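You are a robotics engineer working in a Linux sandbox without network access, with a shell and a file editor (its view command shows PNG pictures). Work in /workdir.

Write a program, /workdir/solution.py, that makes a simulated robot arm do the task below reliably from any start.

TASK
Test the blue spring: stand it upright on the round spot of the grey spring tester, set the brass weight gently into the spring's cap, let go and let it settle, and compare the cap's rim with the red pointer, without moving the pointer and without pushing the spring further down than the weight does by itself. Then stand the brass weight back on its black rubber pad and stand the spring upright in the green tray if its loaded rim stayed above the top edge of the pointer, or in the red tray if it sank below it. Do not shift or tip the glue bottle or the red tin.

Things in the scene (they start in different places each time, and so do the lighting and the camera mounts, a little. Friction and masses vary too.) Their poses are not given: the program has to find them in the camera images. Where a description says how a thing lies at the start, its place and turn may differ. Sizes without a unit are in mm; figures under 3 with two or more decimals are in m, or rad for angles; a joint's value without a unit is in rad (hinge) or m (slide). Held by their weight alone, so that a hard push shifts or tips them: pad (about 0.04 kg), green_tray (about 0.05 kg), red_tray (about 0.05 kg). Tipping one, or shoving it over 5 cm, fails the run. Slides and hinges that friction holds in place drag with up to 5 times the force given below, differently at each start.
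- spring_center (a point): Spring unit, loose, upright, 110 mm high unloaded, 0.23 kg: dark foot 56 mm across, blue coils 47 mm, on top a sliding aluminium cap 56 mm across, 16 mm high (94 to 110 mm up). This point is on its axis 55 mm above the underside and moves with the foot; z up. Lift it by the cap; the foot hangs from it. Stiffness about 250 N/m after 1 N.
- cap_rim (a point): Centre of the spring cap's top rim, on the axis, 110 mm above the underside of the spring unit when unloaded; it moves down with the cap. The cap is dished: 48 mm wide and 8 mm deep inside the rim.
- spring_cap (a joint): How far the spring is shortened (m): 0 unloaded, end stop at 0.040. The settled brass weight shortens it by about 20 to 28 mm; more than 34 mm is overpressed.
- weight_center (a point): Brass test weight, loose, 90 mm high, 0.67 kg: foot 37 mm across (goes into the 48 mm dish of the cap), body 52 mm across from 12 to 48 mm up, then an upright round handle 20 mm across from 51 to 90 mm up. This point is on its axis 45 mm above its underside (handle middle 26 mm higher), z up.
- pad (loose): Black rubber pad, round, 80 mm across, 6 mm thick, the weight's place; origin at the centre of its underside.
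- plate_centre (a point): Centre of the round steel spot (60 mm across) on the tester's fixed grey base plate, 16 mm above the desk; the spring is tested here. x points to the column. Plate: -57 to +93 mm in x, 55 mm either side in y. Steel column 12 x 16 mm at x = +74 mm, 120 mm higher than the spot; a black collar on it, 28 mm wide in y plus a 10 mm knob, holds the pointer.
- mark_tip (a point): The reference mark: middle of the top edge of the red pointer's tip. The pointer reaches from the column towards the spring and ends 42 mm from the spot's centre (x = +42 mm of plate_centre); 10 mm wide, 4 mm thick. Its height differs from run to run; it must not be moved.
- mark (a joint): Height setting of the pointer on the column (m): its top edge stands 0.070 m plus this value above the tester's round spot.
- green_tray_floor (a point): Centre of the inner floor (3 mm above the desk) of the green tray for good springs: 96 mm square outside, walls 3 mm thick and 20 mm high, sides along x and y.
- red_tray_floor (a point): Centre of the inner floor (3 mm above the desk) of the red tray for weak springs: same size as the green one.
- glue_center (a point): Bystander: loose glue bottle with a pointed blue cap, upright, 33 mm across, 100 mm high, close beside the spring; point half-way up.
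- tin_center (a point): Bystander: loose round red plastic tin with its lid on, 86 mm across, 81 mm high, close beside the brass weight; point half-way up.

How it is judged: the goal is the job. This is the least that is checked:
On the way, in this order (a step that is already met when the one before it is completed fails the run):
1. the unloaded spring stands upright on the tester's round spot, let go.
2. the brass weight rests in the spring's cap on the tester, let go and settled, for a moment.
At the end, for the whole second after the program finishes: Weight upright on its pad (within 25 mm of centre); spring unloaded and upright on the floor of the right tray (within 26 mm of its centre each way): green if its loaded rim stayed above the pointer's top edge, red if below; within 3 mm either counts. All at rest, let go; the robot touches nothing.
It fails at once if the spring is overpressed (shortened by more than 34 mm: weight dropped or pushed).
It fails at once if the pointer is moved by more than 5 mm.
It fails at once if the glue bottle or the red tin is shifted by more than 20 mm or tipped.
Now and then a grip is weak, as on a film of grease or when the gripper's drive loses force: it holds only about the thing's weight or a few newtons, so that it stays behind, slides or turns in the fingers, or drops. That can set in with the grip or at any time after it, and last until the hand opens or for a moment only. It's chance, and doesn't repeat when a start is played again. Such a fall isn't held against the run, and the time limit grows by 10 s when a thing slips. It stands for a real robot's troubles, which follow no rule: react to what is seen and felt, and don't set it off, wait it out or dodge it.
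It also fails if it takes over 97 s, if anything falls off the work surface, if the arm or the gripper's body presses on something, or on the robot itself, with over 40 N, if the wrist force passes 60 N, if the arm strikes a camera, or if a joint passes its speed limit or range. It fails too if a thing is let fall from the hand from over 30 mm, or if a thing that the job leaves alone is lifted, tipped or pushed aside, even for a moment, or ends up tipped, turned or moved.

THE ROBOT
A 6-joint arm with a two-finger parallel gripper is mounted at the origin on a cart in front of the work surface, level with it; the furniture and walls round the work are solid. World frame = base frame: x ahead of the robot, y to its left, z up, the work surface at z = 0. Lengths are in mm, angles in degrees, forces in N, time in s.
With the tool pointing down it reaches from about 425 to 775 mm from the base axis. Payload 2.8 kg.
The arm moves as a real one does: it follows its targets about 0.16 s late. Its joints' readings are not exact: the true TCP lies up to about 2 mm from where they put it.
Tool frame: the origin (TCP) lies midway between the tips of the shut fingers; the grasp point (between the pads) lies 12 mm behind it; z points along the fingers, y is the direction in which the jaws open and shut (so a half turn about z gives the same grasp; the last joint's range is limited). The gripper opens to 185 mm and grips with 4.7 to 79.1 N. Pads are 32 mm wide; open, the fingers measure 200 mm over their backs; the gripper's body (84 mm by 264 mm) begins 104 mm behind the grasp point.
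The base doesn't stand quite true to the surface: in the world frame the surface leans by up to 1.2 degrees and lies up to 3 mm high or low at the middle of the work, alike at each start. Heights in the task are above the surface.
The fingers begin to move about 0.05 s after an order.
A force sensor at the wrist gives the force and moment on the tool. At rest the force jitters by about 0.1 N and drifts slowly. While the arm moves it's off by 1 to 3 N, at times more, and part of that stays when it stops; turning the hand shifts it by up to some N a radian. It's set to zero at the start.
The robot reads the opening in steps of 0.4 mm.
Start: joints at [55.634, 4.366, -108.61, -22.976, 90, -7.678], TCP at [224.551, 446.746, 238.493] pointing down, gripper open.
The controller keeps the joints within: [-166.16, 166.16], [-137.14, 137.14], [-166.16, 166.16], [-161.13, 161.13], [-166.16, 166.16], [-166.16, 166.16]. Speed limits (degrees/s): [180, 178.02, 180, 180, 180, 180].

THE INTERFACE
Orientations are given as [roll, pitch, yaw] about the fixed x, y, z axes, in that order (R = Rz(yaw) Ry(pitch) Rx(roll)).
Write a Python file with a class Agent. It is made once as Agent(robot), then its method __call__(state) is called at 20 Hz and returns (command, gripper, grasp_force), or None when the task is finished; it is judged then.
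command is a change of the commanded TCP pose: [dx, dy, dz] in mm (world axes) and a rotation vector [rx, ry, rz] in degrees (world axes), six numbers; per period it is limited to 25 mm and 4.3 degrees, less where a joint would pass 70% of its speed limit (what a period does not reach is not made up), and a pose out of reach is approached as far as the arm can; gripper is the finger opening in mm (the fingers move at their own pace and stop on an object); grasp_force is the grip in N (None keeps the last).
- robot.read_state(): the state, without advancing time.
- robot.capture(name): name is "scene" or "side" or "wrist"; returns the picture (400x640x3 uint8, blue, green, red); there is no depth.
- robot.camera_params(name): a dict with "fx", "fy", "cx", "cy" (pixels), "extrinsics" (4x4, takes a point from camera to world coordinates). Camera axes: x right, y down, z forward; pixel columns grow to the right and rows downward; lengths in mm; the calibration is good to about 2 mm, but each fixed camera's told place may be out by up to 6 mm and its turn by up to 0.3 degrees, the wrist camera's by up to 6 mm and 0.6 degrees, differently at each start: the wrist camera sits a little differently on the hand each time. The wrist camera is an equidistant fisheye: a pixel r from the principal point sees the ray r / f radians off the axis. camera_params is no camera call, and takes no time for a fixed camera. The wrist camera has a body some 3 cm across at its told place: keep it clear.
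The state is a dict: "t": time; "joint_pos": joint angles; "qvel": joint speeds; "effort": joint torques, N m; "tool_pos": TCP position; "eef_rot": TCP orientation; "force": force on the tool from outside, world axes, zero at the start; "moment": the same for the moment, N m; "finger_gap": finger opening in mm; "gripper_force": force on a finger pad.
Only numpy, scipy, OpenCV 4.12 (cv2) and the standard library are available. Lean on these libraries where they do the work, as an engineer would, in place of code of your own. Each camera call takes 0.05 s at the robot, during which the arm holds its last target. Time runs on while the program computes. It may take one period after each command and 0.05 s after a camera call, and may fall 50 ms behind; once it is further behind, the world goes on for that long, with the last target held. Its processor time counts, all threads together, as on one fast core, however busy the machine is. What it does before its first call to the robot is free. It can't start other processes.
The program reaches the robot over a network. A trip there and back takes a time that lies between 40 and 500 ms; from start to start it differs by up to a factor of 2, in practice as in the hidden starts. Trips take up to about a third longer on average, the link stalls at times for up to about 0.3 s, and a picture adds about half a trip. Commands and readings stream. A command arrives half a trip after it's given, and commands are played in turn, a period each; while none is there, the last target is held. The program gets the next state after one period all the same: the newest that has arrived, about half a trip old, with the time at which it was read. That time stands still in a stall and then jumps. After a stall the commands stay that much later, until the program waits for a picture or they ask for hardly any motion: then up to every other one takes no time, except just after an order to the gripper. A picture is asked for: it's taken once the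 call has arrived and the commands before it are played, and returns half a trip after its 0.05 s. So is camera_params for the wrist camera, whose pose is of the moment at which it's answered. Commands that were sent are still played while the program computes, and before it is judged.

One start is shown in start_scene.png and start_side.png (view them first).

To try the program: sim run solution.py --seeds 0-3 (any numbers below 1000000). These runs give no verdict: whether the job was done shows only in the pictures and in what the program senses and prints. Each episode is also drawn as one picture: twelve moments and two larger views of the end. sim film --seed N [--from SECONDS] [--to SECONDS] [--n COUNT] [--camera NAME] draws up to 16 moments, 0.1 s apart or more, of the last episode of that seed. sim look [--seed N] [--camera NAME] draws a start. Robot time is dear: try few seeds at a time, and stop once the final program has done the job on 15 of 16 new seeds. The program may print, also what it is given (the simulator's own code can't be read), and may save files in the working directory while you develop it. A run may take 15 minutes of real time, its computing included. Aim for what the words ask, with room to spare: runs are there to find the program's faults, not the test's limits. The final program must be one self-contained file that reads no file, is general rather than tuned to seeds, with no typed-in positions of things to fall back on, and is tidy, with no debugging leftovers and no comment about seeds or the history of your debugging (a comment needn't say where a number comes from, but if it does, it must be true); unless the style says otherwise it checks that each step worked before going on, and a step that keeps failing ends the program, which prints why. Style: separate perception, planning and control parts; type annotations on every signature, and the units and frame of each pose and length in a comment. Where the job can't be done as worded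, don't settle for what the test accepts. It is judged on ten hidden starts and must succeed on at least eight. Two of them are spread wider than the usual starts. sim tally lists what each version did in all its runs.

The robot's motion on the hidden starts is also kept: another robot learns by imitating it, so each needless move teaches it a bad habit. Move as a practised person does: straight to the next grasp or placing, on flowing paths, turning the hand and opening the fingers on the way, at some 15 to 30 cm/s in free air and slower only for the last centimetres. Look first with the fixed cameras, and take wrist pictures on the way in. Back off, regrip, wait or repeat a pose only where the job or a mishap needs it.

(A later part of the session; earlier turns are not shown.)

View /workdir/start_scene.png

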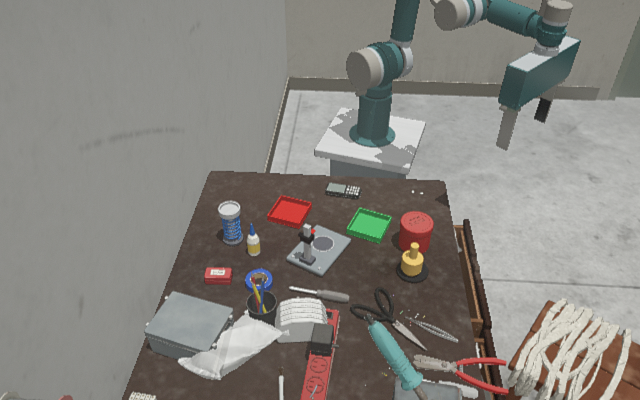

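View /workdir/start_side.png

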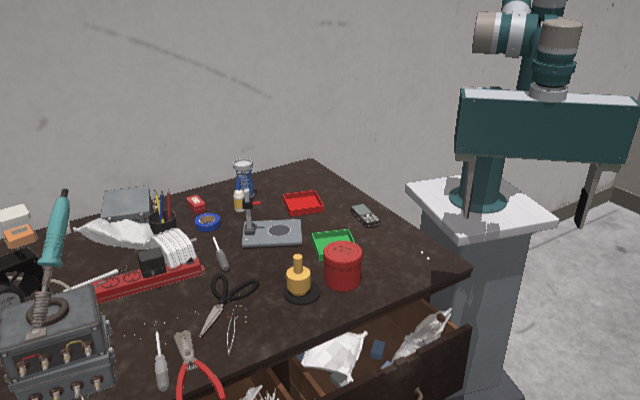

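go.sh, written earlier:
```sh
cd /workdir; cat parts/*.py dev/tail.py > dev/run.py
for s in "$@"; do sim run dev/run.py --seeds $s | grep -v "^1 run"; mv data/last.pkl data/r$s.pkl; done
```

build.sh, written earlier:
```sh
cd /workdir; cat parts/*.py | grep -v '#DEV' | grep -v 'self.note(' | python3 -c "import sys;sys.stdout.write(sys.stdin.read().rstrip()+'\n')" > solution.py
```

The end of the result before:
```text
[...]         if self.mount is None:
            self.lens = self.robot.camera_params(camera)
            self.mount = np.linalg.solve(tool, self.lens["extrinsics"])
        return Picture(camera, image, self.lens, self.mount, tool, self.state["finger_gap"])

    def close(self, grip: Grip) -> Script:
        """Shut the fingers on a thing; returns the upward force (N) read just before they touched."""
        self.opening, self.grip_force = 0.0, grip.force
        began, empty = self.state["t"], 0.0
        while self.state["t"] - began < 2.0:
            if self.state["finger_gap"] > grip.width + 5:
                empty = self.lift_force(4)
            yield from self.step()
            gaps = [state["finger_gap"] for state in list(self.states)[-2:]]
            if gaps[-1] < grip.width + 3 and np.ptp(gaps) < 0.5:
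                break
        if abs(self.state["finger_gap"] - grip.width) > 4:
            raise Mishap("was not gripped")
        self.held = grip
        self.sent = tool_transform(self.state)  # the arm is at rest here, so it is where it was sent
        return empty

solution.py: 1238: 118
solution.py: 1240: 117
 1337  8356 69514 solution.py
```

```bash
cd /workdir; cat parts/a_head.py parts/b_perc.py
```

```bash
cd /workdir; cat parts/c_plan.py
```

```bash
cd /workdir; cat parts/d_ctrl.py; ls dev; cat dev/build.sh dev/go.sh
```

```text
"""Spring test: load the spring on the tester, compare its rim with the pointer, sort it.

Units are mm, s and N; angles are in rad unless a name or comment says degrees.
Frames:
  world  the robot's base frame.
  desk   the world frame leaned and raised so that z = 0 is the work surface.
  tool   origin at the TCP, z along the fingers, y along the jaws.
  thing  origin at the centre of a thing's underside, z up.
A "pose" is [x, y, z, yaw] in the desk frame; the hand's pose is that of the TCP, with the
fingers pointing straight at the desk. A "transform" is a 4x4 matrix with its shift in mm.
"""
from __future__ import annotations

import copy
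from collections import deque
from collections.abc import Generator, Iterable, Iterator, Sequence
from dataclasses import dataclass, replace
from functools import cached_property
from typing import Any

import cv2
import numpy as np
from scipy.integrate import cumulative_trapezoid
from scipy.linalg import block_diag
from scipy.ndimage import gaussian_filter1d
from scipy.spatial import ConvexHull
from scipy.spatial.transform import Rotation

Array = np.ndarray
State = dict[str, Any]
Order = tuple[list[float], float, float]  # TCP step (world, mm and degrees), opening (mm), grip (N)

cv2.setNumThreads(1)


class TaskError(Exception):
    """A step failed and cannot be made good."""


def transform(shift: Sequence[float], rotvec: Sequence[float] = (0.0, 0.0, 0.0)) -> Array:
    """Transform from a shift (mm) and a rotation vector (rad)."""
    matrix = np.eye(4)
    matrix[:3, :3] = cv2.Rodrigues(np.array(rotvec, float))[0]
    matrix[:3, 3] = shift
    return matrix


def apply(matrix: Array, points: Array) -> Array:
    """Points (..., 3, mm) carried through a transform."""
    return points @ matrix[:3, :3].T + matrix[:3, 3]


def level_shifts(radius: float, spacing: float) -> Array:
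    """Shifts (n, 3; mm) on a square grid in the xy plane, up to a radius."""
    ticks = spacing * np.arange(-(radius // spacing), radius // spacing + 1)
    return np.array([[x, y, 0.0] for x in ticks for y in ticks if np.hypot(x, y) <= radius])


def tool_transform(state: State) -> Array:
    """Tool-to-world transform as the joints read it."""
    turn = Rotation.from_euler("xyz", state["eef_rot"], degrees=True)
    return transform(state["tool_pos"], turn.as_rotvec())


# ======================================================================================
# Perception: shapes
# ======================================================================================

EDGE_SPACING = 3.0  # mm between the points sampled along an edge


@dataclass(frozen=True, eq=False)
class Prism:
    """An upright convex part of a thing (thing frame, mm)."""

    corners: Array  # (n, 2), anticlockwise
    bottom: float
    top: float
    tint: str = ""  # colour channel that is higher on the part than round it
    edges: str = ""  # edges to fit: outline along the t(op), s(ides), b(ottom); F: whole top face

    @cached_property
    def faces(self) -> tuple[Array, Array]:
        """Outward normals and offsets (mm) of the side faces, the top and the bottom."""
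        along = np.roll(self.corners, -1, 0) - self.corners
        side = np.c_[along[:, 1], -along[:, 0]] / np.linalg.norm(along, axis=1)[:, None]
        normals = np.r_[np.c_[side, np.zeros(len(side))], [[0, 0, 1], [0, 0, -1]]]
        return normals, np.r_[(side * self.corners).sum(1), self.top, -self.bottom]

    @cached_property
    def edge_points(self) -> tuple[Array, Array, Array]:
        """Points on the edges to fit (mm), their directions, and the two faces meeting there."""
        n = len(self.corners)
        low, high = (np.c_[self.corners, np.full(n, z)] for z in (self.bottom, self.top))
        rows = []
        for i in range(n):
            j = (i + 1) % n
            for kinds, a, b, other in (("tF", high[i], high[j], n), ("b", low[i], low[j], n + 1),
                                       ("s", low[j], high[j], j)):
                if set(kinds) & set(self.edges):
                    length = np.linalg.norm(b - a)
                    count = max(1, round(length / EDGE_SPACING))
                    rows += [[*(a + (b - a) * (k + 0.5) / count), *((b - a) / length), i, other]
                             for k in range(count)]
        table = np.array(rows).reshape(-1, 8)
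        return table[:, :3], table[:, 3:6], table[:, 6:].astype(int)

    def outline(self, eye: Array) -> tuple[Array, Array, Array]:
        """Edge points (mm) seen from `eye` (thing frame), their directions and outward normals."""
        points, directions, pairs = self.edge_points
        normals, offsets = self.faces
        front = (normals @ eye > offsets)[pairs]
        seen = front[:, 0] != front[:, 1]
        on_top = (pairs[:, 1] == len(self.corners)) & ("F" in self.edges)
        outward = normals[pairs].sum(1)
        outward[on_top] = normals[pairs[on_top, 0]]
        seen |= on_top
        return points[seen], directions[seen], outward[seen]

    def hides(self, points: Array, eye: Array, margin: float) -> Array:
        """Which points the part, grown by `margin` mm, hides from `eye` (thing frame, mm)."""
        normals, offsets = self.faces
        room = offsets + margin - points @ normals.T
        rate = (eye - points) @ normals.T
        share = room / np.where(np.abs(rate) < 1e-9, 1e-9, rate)
        enter = np.where(rate < 0, share, 0.0).max(1)
        return enter < np.where(rate >= 0, share, 1.0).min(1)


def cylinder(radius: float, bottom: float, top: float, tint: str = "", edges: str = "") -> Prism:
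    """Upright cylinder on a thing's axis (mm)."""
    count = 36 if edges and radius > 15 else 16
    angles = np.arange(count) * 2 * np.pi / count
    return Prism(radius * np.c_[np.cos(angles), np.sin(angles)], bottom, top, tint, edges)


def box(x: tuple[float, float], y: tuple[float, float], z: tuple[float, float],
        tint: str = "", edges: str = "") -> Prism:
    """Box from its extents (mm)."""
    corners = np.array([[x[0], y[0]], [x[1], y[0]], [x[1], y[1]], [x[0], y[1]]], float)
    return Prism(corners, z[0], z[1], tint, edges)


# Heights in mm above the desk or a thing's underside.
SPOT_HEIGHT = 16.0
PAD_HEIGHT = 6.0
TRAY_FLOOR = 3.0
SPRING_HEIGHT = 110.0
DISH_DEPTH = 8.0
WEIGHT_HEIGHT = 90.0

# Thing frames, mm. The tester's origin is under its spot; the pointer's is above the spot, level
# with its top edge. The spring's origin sinks with its cap.
SHAPES: dict[str, tuple[Prism, ...]] = {
    "spring": (cylinder(27.7, 94, SPRING_HEIGHT, "bright", "ts"),
               cylinder(27.6, 94, SPRING_HEIGHT, "not blue", "b"),
               cylinder(24, 102, SPRING_HEIGHT, "dark", "t"),
               cylinder(23.5, 36, 93, "blue", "s"), cylinder(24, 0, 36)),
    "weight": (cylinder(25.65, 12, 48, "brass", "tsb"), cylinder(9.9, 51, WEIGHT_HEIGHT, "brass", "ts")),
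    "tin": (cylinder(42, 62, 80, "red", "ts"), cylinder(40.3, 1, 62, "red", "sb")),
    "glue": (cylinder(16.2, 9.5, 40, "brass", "sb"), cylinder(16.5, 40, 62),
             cylinder(4.5, 70, 100, "blue", "s")),
    "green": (box((-48, 48), (-48, 48), (0, 20), "green", "tsb"),),
    "red": (box((-48, 48), (-48, 48), (0, 20), "red", "tsb"),),
    "tester": (box((-56.2, 92.3), (-54.4, 54.4), (0, 14.5), "bright", "F"),
               cylinder(27.3, 15, SPOT_HEIGHT, "dark", "F"),
               box((68, 80), (-8, 8), (SPOT_HEIGHT, 136), "bright", "F"),
               box((61, 87), (-17, 17), (SPOT_HEIGHT, 26))),
    "pointer": (box((42, 62), (-5, 5), (-4, 0), "red", "tsb"),
                box((62.5, 85.5), (-13.5, 13.5), (-10, 6.6), "dark", "tsb"),
                box((69, 79), (-24, -14), (-7, 3))),
}


def hand_shape(gap: float) -> tuple[Prism, ...]:
    """The gripper as the wrist camera sees it (tool frame, mm) at an opening in mm."""
    parts = [box((-42, 42), (-132, 132), (-260, -155))]
    for side in (-1, 1):
        inner, pad, back, rail = side * (gap / 2 + np.array([0.25, 2.65, 11.0, 60.0]))
        parts += [box((-15.8, 15.8), sorted((inner, pad)), (-67.5, -2.1), "dark", "tsb"),
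                  box((-16, 16), sorted((pad + side, back)), (-155, 0)),
                  box((-20, 20), sorted((pad, rail)), (-155, -116))]
    return tuple(parts)


# ======================================================================================
# Perception: pictures
# ======================================================================================

def tint_of(colour: Array, tint: str) -> Array:
    """A colour channel of BGR values (..., 3) that changes little with the lighting."""
    blue, green, red = (colour[..., i] for i in range(3))
    if tint == "red":
        return (red - np.maximum(green, blue)) / (red + 10)
    if tint == "green":
        return (green - np.maximum(red, blue)) / (green + 10)
    if tint in ("blue", "not blue"):
        return (blue - red) / (np.maximum(blue, red) + 10) * (1 if tint == "blue" else -1)
    if tint == "brass":
        return (np.minimum(red, green) - blue) / (green + 10)
    if tint == "dark":
        return -0.5 * np.log(blue + green + red + 30)
    return 0.5 * np.log(blue + green + 20)


@dataclass
class Picture:
    """A picture with what the robot told about it."""

    camera: str
    image: Array  # BGR, float32
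    lens: dict[str, Any]  # fx, fy, cx, cy in pixels
    mount: Array  # told camera-to-world transform; camera-to-tool for the wrist camera
    tool: Array  # tool-to-world transform as read
    gap: float  # finger opening, mm

    def pixels(self, points: Array) -> Array:
        """Pixel coordinates of points in the camera frame (..., 3, mm)."""
        if self.camera == "wrist":
            off_axis = np.hypot(points[..., :1], points[..., 1:2]) + 1e-9
            flat = points[..., :2] * np.arctan2(off_axis, points[..., 2:]) / off_axis
        else:
            flat = points[..., :2] / points[..., 2:]
        return flat * (self.lens["fx"], self.lens["fy"]) + (self.lens["cx"], self.lens["cy"])


@dataclass
class EdgeSet:
    """The visible model edge points of one thing in one picture."""

    picture: Picture
    thing: str
    points: Array  # (n, 3), thing frame, mm
    normals: Array  # (n, 2), outward, in the picture
    tints: Array  # (n,) channel names


def sample(picture: Picture, pixels: Array, tints: Array) -> tuple[Array, Array]:
    """Colours at an (m, n, 2) array of pixels, and the channel of each that `tints` names."""
    colours = cv2.remap(picture.image, pixels.astype(np.float32), None, cv2.INTER_LINEAR,
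                        borderMode=cv2.BORDER_REPLICATE)
    channel = np.zeros(colours.shape[:2], np.float32)
    for tint in np.unique(tints):
        chosen = np.broadcast_to(tints == tint, channel.shape)
        channel[chosen] = tint_of(colours[chosen], tint)
    return colours, channel


def find_edges(edges: EdgeSet, pixels: Array, reach: Array) -> tuple[Array, Array]:
    """Distance (pixels) along each normal to the picture's edge, and the trust in it (0 to 1)."""
    step = 0.5
    half = int(min(2.5 * reach.max() + 3, 30) / step)
    offsets = np.arange(-half, half + 1) * step
    where = pixels[:, None] + offsets[:, None] * edges.normals[:, None]
    colours, channel = sample(edges.picture, where, edges.tints[:, None])
    offsets = offsets[2:-2]
    drop = channel[:, :-4] - channel[:, 4:]
    best = (drop * np.exp(-0.5 * (offsets / reach[:, None]) ** 2)).argmax(1)
    rows = np.arange(len(best))[:, None]
    near = np.clip(best[:, None] + np.arange(-3, 4), 0, len(offsets) - 1)
    slope = ((colours[rows, near + 1] - colours[rows, near + 3]) ** 2).sum(2) + 1e-6
    slope *= (drop[rows, near] > 0) + 1e-6
    distance = (slope * offsets[near]).sum(1) / slope.sum(1)
    return distance, np.clip((drop[rows, near].max(1) - 0.03) / 0.12, 0, 1)


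# ======================================================================================
# Perception: the scene estimate
# ======================================================================================

MATCH = 0.42  # share of a thing's visible edge that must be found for it to count as seen
EDGE_BIAS = 0.25  # pixels by which a whole outline may be off
ARM_ERROR = np.array([1.0] * 3 + [0.0015] * 3)  # spread of the hand's true less read pose, mm and rad


DEBUG=[]  #DEV
class Scene:
    """Joint estimate (an iterated Kalman filter) of the things, the desk and the cameras' errors.

    Its blocks: per thing, its pose and the tilt (rad) of its z axis towards its yaw; "pointer",
    the height of its top edge above the desk (mm); "desk", its lean about x and y (rad) and its
    height (mm); "arm", the shift (mm) and turn (rad) from the hand's read to its true pose, in
    world axes; per camera, the shift (mm) and turn (rad) from its told pose, in its own frame.
    """

    def __init__(self) -> None:
        fixed, wrist = [4.5] * 3 + [0.004] * 3, [3.5] * 3 + [0.006] * 3
        spreads = {"desk": [0.012, 0.012, 2.0], "arm": ARM_ERROR, "scene": fixed, "side": fixed,
                   "wrist": wrist, **{name: [1.0] * 5 for name in SHAPES}, "pointer": [1.0]}
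        ends = np.cumsum([len(spread) for spread in spreads.values()])
        self.blocks = {name: np.arange(end - len(spread), end)
                       for (name, spread), end in zip(spreads.items(), ends)}
        self.mean = np.zeros(ends[-1])
        self.covariance = np.diag(np.concatenate(list(spreads.values())) ** 2)
        self.known: set[str] = set()
        self.last_tcp: Array | None = None  # world, mm, at the last wrist picture

    def __getitem__(self, name: str) -> Array:
        return self.mean[self.blocks[name]]

    def spread(self, name: str) -> Array:
        """Standard deviations of a block, in its units."""
        return np.sqrt(np.diag(self.covariance)[self.blocks[name]])

    def put(self, name: str, value: Sequence[float], spread: Sequence[float]) -> None:
        """Start a thing's block afresh."""
        block = self.blocks[name]
        self.mean[block] = value
        self.covariance[block] = self.covariance[:, block] = 0.0
        self.covariance[block, block] = np.square(spread)
        self.known.add(name)

    def stand(self, name: str, place: Sequence[float], level: float, vertical: float) -> None:
        """Start a round thing afresh, upright at a place (desk frame, mm) with these spreads (mm)."""
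        self.put(name, [*place, 0, 0], [level, level, vertical, 1e-3, 1e-3])

    def leans(self, name: str) -> bool:
        """Whether a thing is not upright."""
        return bool(abs(self[name][4]) > 0.08)

    def lies(self, name: str) -> bool:
        """Whether a thing is on its side."""
        return bool(abs(self[name][4]) > 0.7)

    def on_axis(self, name: str, height: float) -> Array:
        """The point (desk frame, mm) on a thing's axis so many mm from its underside."""
        return apply(self.thing_to_desk(name), np.array([0.0, 0.0, height]))

    def thing_to_desk(self, thing: str, mean: Array | None = None) -> Array:
< truncated lines 330-431 >
... [2.5, 2.5, *self.spread(thing)[2:]])

    def arm_moved(self, tcp: Array) -> None:
        """Forget part of the arm's error, the more the further the TCP (world, mm) has gone."""
        distance = 0.0 if self.last_tcp is None else np.linalg.norm(tcp - self.last_tcp)
        self.last_tcp = tcp
        keep, block = np.exp(-distance / 800), self.blocks["arm"]
        self.mean[block] *= keep
        self.covariance[block] *= keep
        self.covariance[:, block] *= keep
        self.covariance[block, block] += (1 - keep ** 2) * ARM_ERROR ** 2

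    def update(self, pictures: Sequence[Picture], things: Iterable[str]) -> dict[str, float]:
        """Fit `things` to the pictures; returns the share of each one's visible edge that matched."""
        things = list(things)
        for picture in pictures:
            if picture.camera == "wrist":
                self.arm_moved(picture.tool[:3, 3])
        prior, prior_information = self.mean.copy(), np.linalg.inv(self.covariance)
        size = len(prior)
        for doubt, shrinks in ((1.0, (1.0, 0.7, 0.45, 0.25, 0.1)), (0.1, (1.0, 0.3, 0.0))):
            sets = [edges for picture in pictures for edges in self.visible_edges(
                picture, [name for name in things if name != "hand" or picture.camera == "wrist"])]
            if not sets:
                return dict.fromkeys(things, 0.0)
            jacobians = [self.jacobian(edges) for edges in sets]
            spreads = [doubt * np.sqrt(((j @ self.covariance) * j).sum(1)) for j in jacobians]
            # Each outline may also be shifted or swollen as a whole by shading and blur.
            biases = block_diag(*[np.c_[edges.normals, np.ones(len(edges.points))] for edges in sets])
            jacobian = np.c_[np.concatenate(jacobians), EDGE_BIAS * biases]
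            start = block_diag(prior_information, np.eye(biases.shape[1]))
            for shrink in shrinks:
                reaches = [1.2 + 1.5 * shrink * spread for spread in spreads]
                distance, trust = np.concatenate(
                    [find_edges(edges, self.project(edges.thing, edges.picture, edges.points), reach)
                     for edges, reach in zip(sets, reaches)], axis=1)
                scale = 0.5 * np.concatenate(reaches)
                pull = start[:, :size] @ (prior - self.mean)
                miss = distance
                for _ in range(3):
                    weighted = jacobian.T * (trust / (1 + (miss / scale) ** 2) / (0.5 + scale ** 2))
                    information = start + weighted @ jacobian
                    step = np.linalg.solve(information, weighted @ distance + pull)
                    miss = distance - jacobian @ step
                self.mean += step[:size]
        self.covariance = np.linalg.inv(information)[:size, :size]
        matched = (np.abs(miss) < 1.0) & (trust > 0.3)
        owner = np.concatenate([[edges.thing] * len(edges.points) for edges in sets])
        DEBUG[:] = (sets, distance - jacobian[:, :size] @ step[:size], trust)  #DEV
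        return {name: float(matched[owner == name].sum() / max((owner == name).sum(), 10))
                for name in things}


# ======================================================================================
# Perception: first search with the fixed cameras
# ======================================================================================

CELL = 3.0  # mm, grid on which things are searched for
GRID = np.stack(np.meshgrid(np.arange(150, 830, CELL), np.arange(-520, 520, CELL), indexing="ij"), -1)
KERNEL = np.stack(np.meshgrid(*[np.arange(-43, 44) * CELL] * 2, indexing="ij"), -1)
COLLAR_DROP = 9.5  # mm; seen from above, the collar hides the column's axis this far below the pointer
WALL_GAP = 25.0  # mm from the desk's right-hand edge to the wall behind it

Guess = tuple[Sequence[float], Sequence[float]]  # a thing's block of the estimate, and its spreads
Slice = tuple[str, float, float]  # a level disc through a thing: colour, height and radius (mm)
SLICES: dict[str, tuple[Slice, ...]] = {
    "tin": (("red", 5, 41), ("red", 40, 41), ("red", 78, 43)),
    "weight": (("brass", 16, 26), ("brass", 46, 26), ("brass", 69, 10), ("brass", 87, 10)),
    "spring": (("blue", 25, 23), ("blue", 55, 23), ("blue", 75, 23), ("pale", 98, 28), ("pale", 108, 28)),
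    "glue": (("brass", 15, 16), ("brass", 32, 16), ("pale", 58, 14), ("blue", 80, 5)),
}
# For a thing on its side: a slice through its axis, and how far that is from its underside (mm).
LYING: dict[str, tuple[Slice, float]] = {"weight": (("brass", 26, 24), 30), "spring": (("blue", 28, 30), 55)}


def ramp(value: Array, low: float, high: float) -> Array:
    """0 at `low`, 1 at `high`, clipped."""
    return np.clip((value - low) / (high - low), 0, 1)


def footprint(x: tuple[float, float], half_width: float, yaw: float) -> Array:
    """Grid kernel of a rectangle (mm) turned by `yaw`."""
    along, across = KERNEL @ (np.cos(yaw), np.sin(yaw)), KERNEL @ (-np.sin(yaw), np.cos(yaw))
    return ((along >= x[0]) & (along <= x[1]) & (np.abs(across) <= half_width)).astype(np.float32)


def disc(radius: float) -> Array:
    """Grid kernel of a disc (mm)."""
    return (np.linalg.norm(KERNEL, axis=2) <= radius).astype(np.float32)


class Survey:
    """Searches the desk for things by laying the fixed cameras' colour masks over level slices."""

    def __init__(self, scene: Scene, pictures: Sequence[Picture]) -> None:
        self.scene, self.pictures = scene, pictures
        radius = np.linalg.norm(GRID, axis=2)
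        self.region = (radius > 300) & (radius < 790) & (GRID[..., 0] > 250)
        self.masks = []
        for picture in pictures:
            image = picture.image
            blue, red = image[..., 0], image[..., 2]
            desk = np.median(self.flatten(picture, blue, 0)[self.region & (np.abs(GRID[..., 1]) < 300)])
            self.masks.append({
                "red": ramp(tint_of(image, "red"), 0.3, 0.45),
                "green": ramp(tint_of(image, "green"), 0.15, 0.3),
                "blue": ramp(tint_of(image, "blue"), 0.2, 0.4),
                "brass": ramp(tint_of(image, "brass"), 0.2, 0.35),
                "pale": ramp(blue / desk, 1.4, 1.9) * ramp(np.abs(blue - red) / (blue + red + 1), 0.2, 0.12)})

    def flatten(self, picture: Picture, image: Array, height: float) -> Array:
        """A picture-sized image resampled on the grid at a height (mm) above the desk."""
        cells = np.array([[0, 0], [0, -1], [-1, -1], [-1, 0]]) % GRID.shape[:2]
        corners = np.c_[GRID[cells[:, 0], cells[:, 1]], np.full(4, height)]
        warp = cv2.getPerspectiveTransform(np.float32(self.scene.project("desk", picture, corners)),
                                           np.float32(cells[:, ::-1]))
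        return cv2.warpPerspective(image, warp, GRID.shape[1::-1])

    def layer(self, colour: str, height: float) -> Array:
        """The cameras' mean mask of a colour on the grid at a height (mm) above the desk."""
        return np.mean([self.flatten(picture, masks[colour], height)
                        for picture, masks in zip(self.pictures, self.masks)], 0)

    def peak(self, score: Array) -> tuple[float, Array]:
        """The best score in the search region and its place (desk frame, mm)."""
        score = cv2.GaussianBlur(score, (0, 0), 1.5) * self.region
        cell = np.unravel_index(score.argmax(), score.shape)
        return float(score[cell]), GRID[cell]

    def wall(self) -> tuple[Array, float]:
        """The wall on the robot's right: normal (into it) and offset in the desk frame (mm)."""
        pale = self.layer("pale", 0).astype(np.float32)
        best = (0.0, np.zeros(2), 0.0)
        offsets, along = np.arange(300, 700, CELL), np.arange(250, 700, 2 * CELL)
        for angle in np.radians(np.arange(-30, 30.1, 1.0)):
            normal, tangent = np.array([np.sin(angle), -np.cos(angle)]), np.array([np.cos(angle), np.sin(angle)])
            cells = (offsets[:, None, None] * normal + along[:, None] * tangent - GRID[0, 0]) / CELL
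            profile = cv2.remap(pale, np.float32(cells[..., ::-1]), None, cv2.INTER_LINEAR).mean(1)
            rise = profile[4:] - profile[:-4]
            if rise.max() > best[0]:
                best = (rise.max(), normal, offsets[rise.argmax() + 2])
        if best[0] < 0.25:
            raise TaskError("cannot see where the desk meets the wall")
        self.region &= GRID @ best[1] < best[2]
        return best[1], best[2] + WALL_GAP

    def round_thing(self, slices: Sequence[Slice], base: float) -> tuple[float, Array]:
        """Score (0 to 1) and place (desk frame, mm) of a stack of slices `base` mm above the desk."""
        score = np.ones(GRID.shape[:2], np.float32)
        for colour, height, radius in slices:
            size = 2 * round(radius / CELL) + 1
            kernel = cv2.getStructuringElement(cv2.MORPH_ELLIPSE, (size, size)).astype(np.float32)
            score *= cv2.filter2D(self.layer(colour, base + height), -1, kernel / kernel.sum()).clip(0) + 0.05
        return self.peak(score ** (1 / len(slices)))

    def rule_out(self, name: str, colour: str) -> None:
        """Mark the pixels of a thing already found as saying little about a colour."""
        for picture, masks in zip(self.pictures, self.masks):
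            for part in SHAPES[name]:
                corners = np.array([[*xy, z] for xy in part.corners * 1.05 for z in (part.bottom, part.top)])
                hull = cv2.convexHull(np.int32(self.scene.project(name, picture, corners).round()))
                cv2.fillConvexPoly(masks[colour], hull, 0.3)

    def flat(self, colour: str, height: float, x: tuple[float, float], half_width: float,
             yaws: Array, hole: float = 0.0) -> tuple[float, Array, float]:
        """Score, place (desk frame, mm) and yaw of a level rectangle (mm) with a dark round hole."""
        layer = self.layer(colour, height)
        results = []
        for yaw in yaws:
            inside = footprint(x, half_width, yaw)
            border = footprint((x[0] - 16, x[1] + 16), half_width + 16, yaw) - inside
            kernel = inside / inside.sum() - 0.6 * border / border.sum()
            if hole:
                kernel -= 0.3 * (disc(hole) / disc(hole).sum() - inside / inside.sum())
            results.append((*self.peak(cv2.filter2D(layer, -1, kernel)), yaw))
        return max(results, key=lambda result: result[0])

    def pointer_height(self) -> float:
        """Height of the pointer (mm above the desk), from the black collar on the pale column."""
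        heights = np.arange(30.0, 137.0)
        column = np.array([[[74 + x, y, z] for x in (-2, 2) for y in (-2, 2)] for z in heights])
        darkness = np.zeros(len(heights))
        for picture in self.pictures:
            pixels = np.float32(self.scene.project("tester", picture, column))
            darkness += tint_of(cv2.remap(picture.image, pixels, None, cv2.INTER_LINEAR), "dark").mean(1)
        band = gaussian_filter1d(darkness, 6.0)
        return float(heights[np.where(heights > 60, band, -np.inf).argmax()] + COLLAR_DROP)

def differ(first: Picture, second: Picture) -> bool:
    """Whether something has moved between two pictures of one fixed camera."""
    gain = np.median(first.image) / np.median(second.image)
    change = cv2.GaussianBlur(first.image - gain * second.image, (0, 0), 1.0)
    return bool((np.abs(change).max(2) > 20).sum() > 12)


def guesses(survey: Survey, name: str) -> Iterator[list[Guess]]:
    """Groups of starting values for a thing that has gone astray, the likeliest group first."""
    bases = (2.0, SPOT_HEIGHT, 94.0 if name == "weight" else -8.0)  # the last: weight in the cap
    upright = [5, 5, 5, 1e-3, 1e-3]
    yield [([*survey.scene[name][:3], 0, 0], upright)] + [
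        ([*survey.round_thing(SLICES[name], base)[1], base, 0, 0], upright) for base in bases]
    middle, along = LYING[name]
    yaws = np.radians(np.arange(0, 360, 30))
    headings = np.c_[np.cos(yaws), np.sin(yaws)]
    standing_at = survey.round_thing(SLICES[name], 6.0)[1]
    for attempt in range(2):
        place = survey.round_thing([middle], 4.0)[1]
        yield [([*(place - along * heading), middle[1] + 4, yaw, np.pi / 2], [8, 8, 6, 0.2, 0.08])
               for yaw, heading in zip(yaws, headings)]
        if attempt == 0:
            yield [([*(standing_at - 15 * heading), 6, yaw, 0.25], [6, 6, 5, 0.4, 0.12])
                   for yaw, heading in zip(yaws[::2], headings[::2])]
        survey.region &= np.linalg.norm(GRID - place, axis=2) > 70


def find_again(first: Survey, pictures: Sequence[Picture], name: str) -> None:
    """Find a thing standing, lying or leaning; the first two pictures are the fixed cameras'.

    What had the thing's colour in the `first` survey, and was not the thing, is ignored.
    """
    scene, colour = first.scene, LYING[name][0][0]
    survey = Survey(scene, pictures[:2])
    survey.region = first.region.copy()
    for masks, before in zip(survey.masks, first.masks):
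        masks[colour] *= cv2.dilate(before[colour], np.ones((3, 3))) < 0.5
    best_match, best = 0.0, None
    for group in guesses(survey, name):
        for value, spread in group:
            trial = copy.deepcopy(scene)
            trial.put(name, value, spread)
            match = trial.update(pictures, [name])[name]
            if match > best_match:
                best_match, best = match, (trial[name], spread)
        print("find", name, best_match, best and best[0])  #DEV
        if best_match > 0.65:
            break
    if best_match < MATCH:
        raise TaskError(f"cannot find the {name}")
    scene.put(name, *best)
    scene.update(pictures, [name])


def survey_desk(scene: Scene, pictures: Sequence[Picture]) -> Survey:
    """Find every thing in the fixed cameras' pictures and enter it in the scene estimate."""
    survey = Survey(scene, pictures)
    survey.wall()
    scores = {}
    for name, base, colour in (("tin", 0.0, "red"), ("weight", PAD_HEIGHT, "brass"),
                               ("spring", 0.0, "pale"), ("glue", 0.0, "pale")):
        scores[name], place = survey.round_thing(SLICES[name], base)
        scene.stand(name, [*place, base], 7, 0.2)
        survey.rule_out(name, colour)
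    for name in ("green", "red"):
        scores[name], place, yaw = survey.flat(name, 10, (-50, 50), 50, np.radians(np.arange(-45, 45, 9)))
        scene.put(name, [*place, 0, yaw, 0], [7, 7, 0.2, 0.1, 1e-4])
    scores["tester"], place, yaw = survey.flat("pale", 14, (-57, 93), 55, np.radians(np.arange(-90, 91, 6)), 28)
    scene.put("tester", [*place, 0, yaw, 0], [7, 7, 0.1, 0.07, 1e-4])
    missing = [name for name, score in scores.items() if score < 0.25]
    if missing:
        raise TaskError(f"cannot find: {', '.join(missing)}")
    scene.update(pictures, sorted(scene.known))
    scene.put("pointer", [survey.pointer_height()], [2.0])
    scene.update(pictures, ["pointer"])
    survey.rule_out("spring", "blue")
    return survey
```

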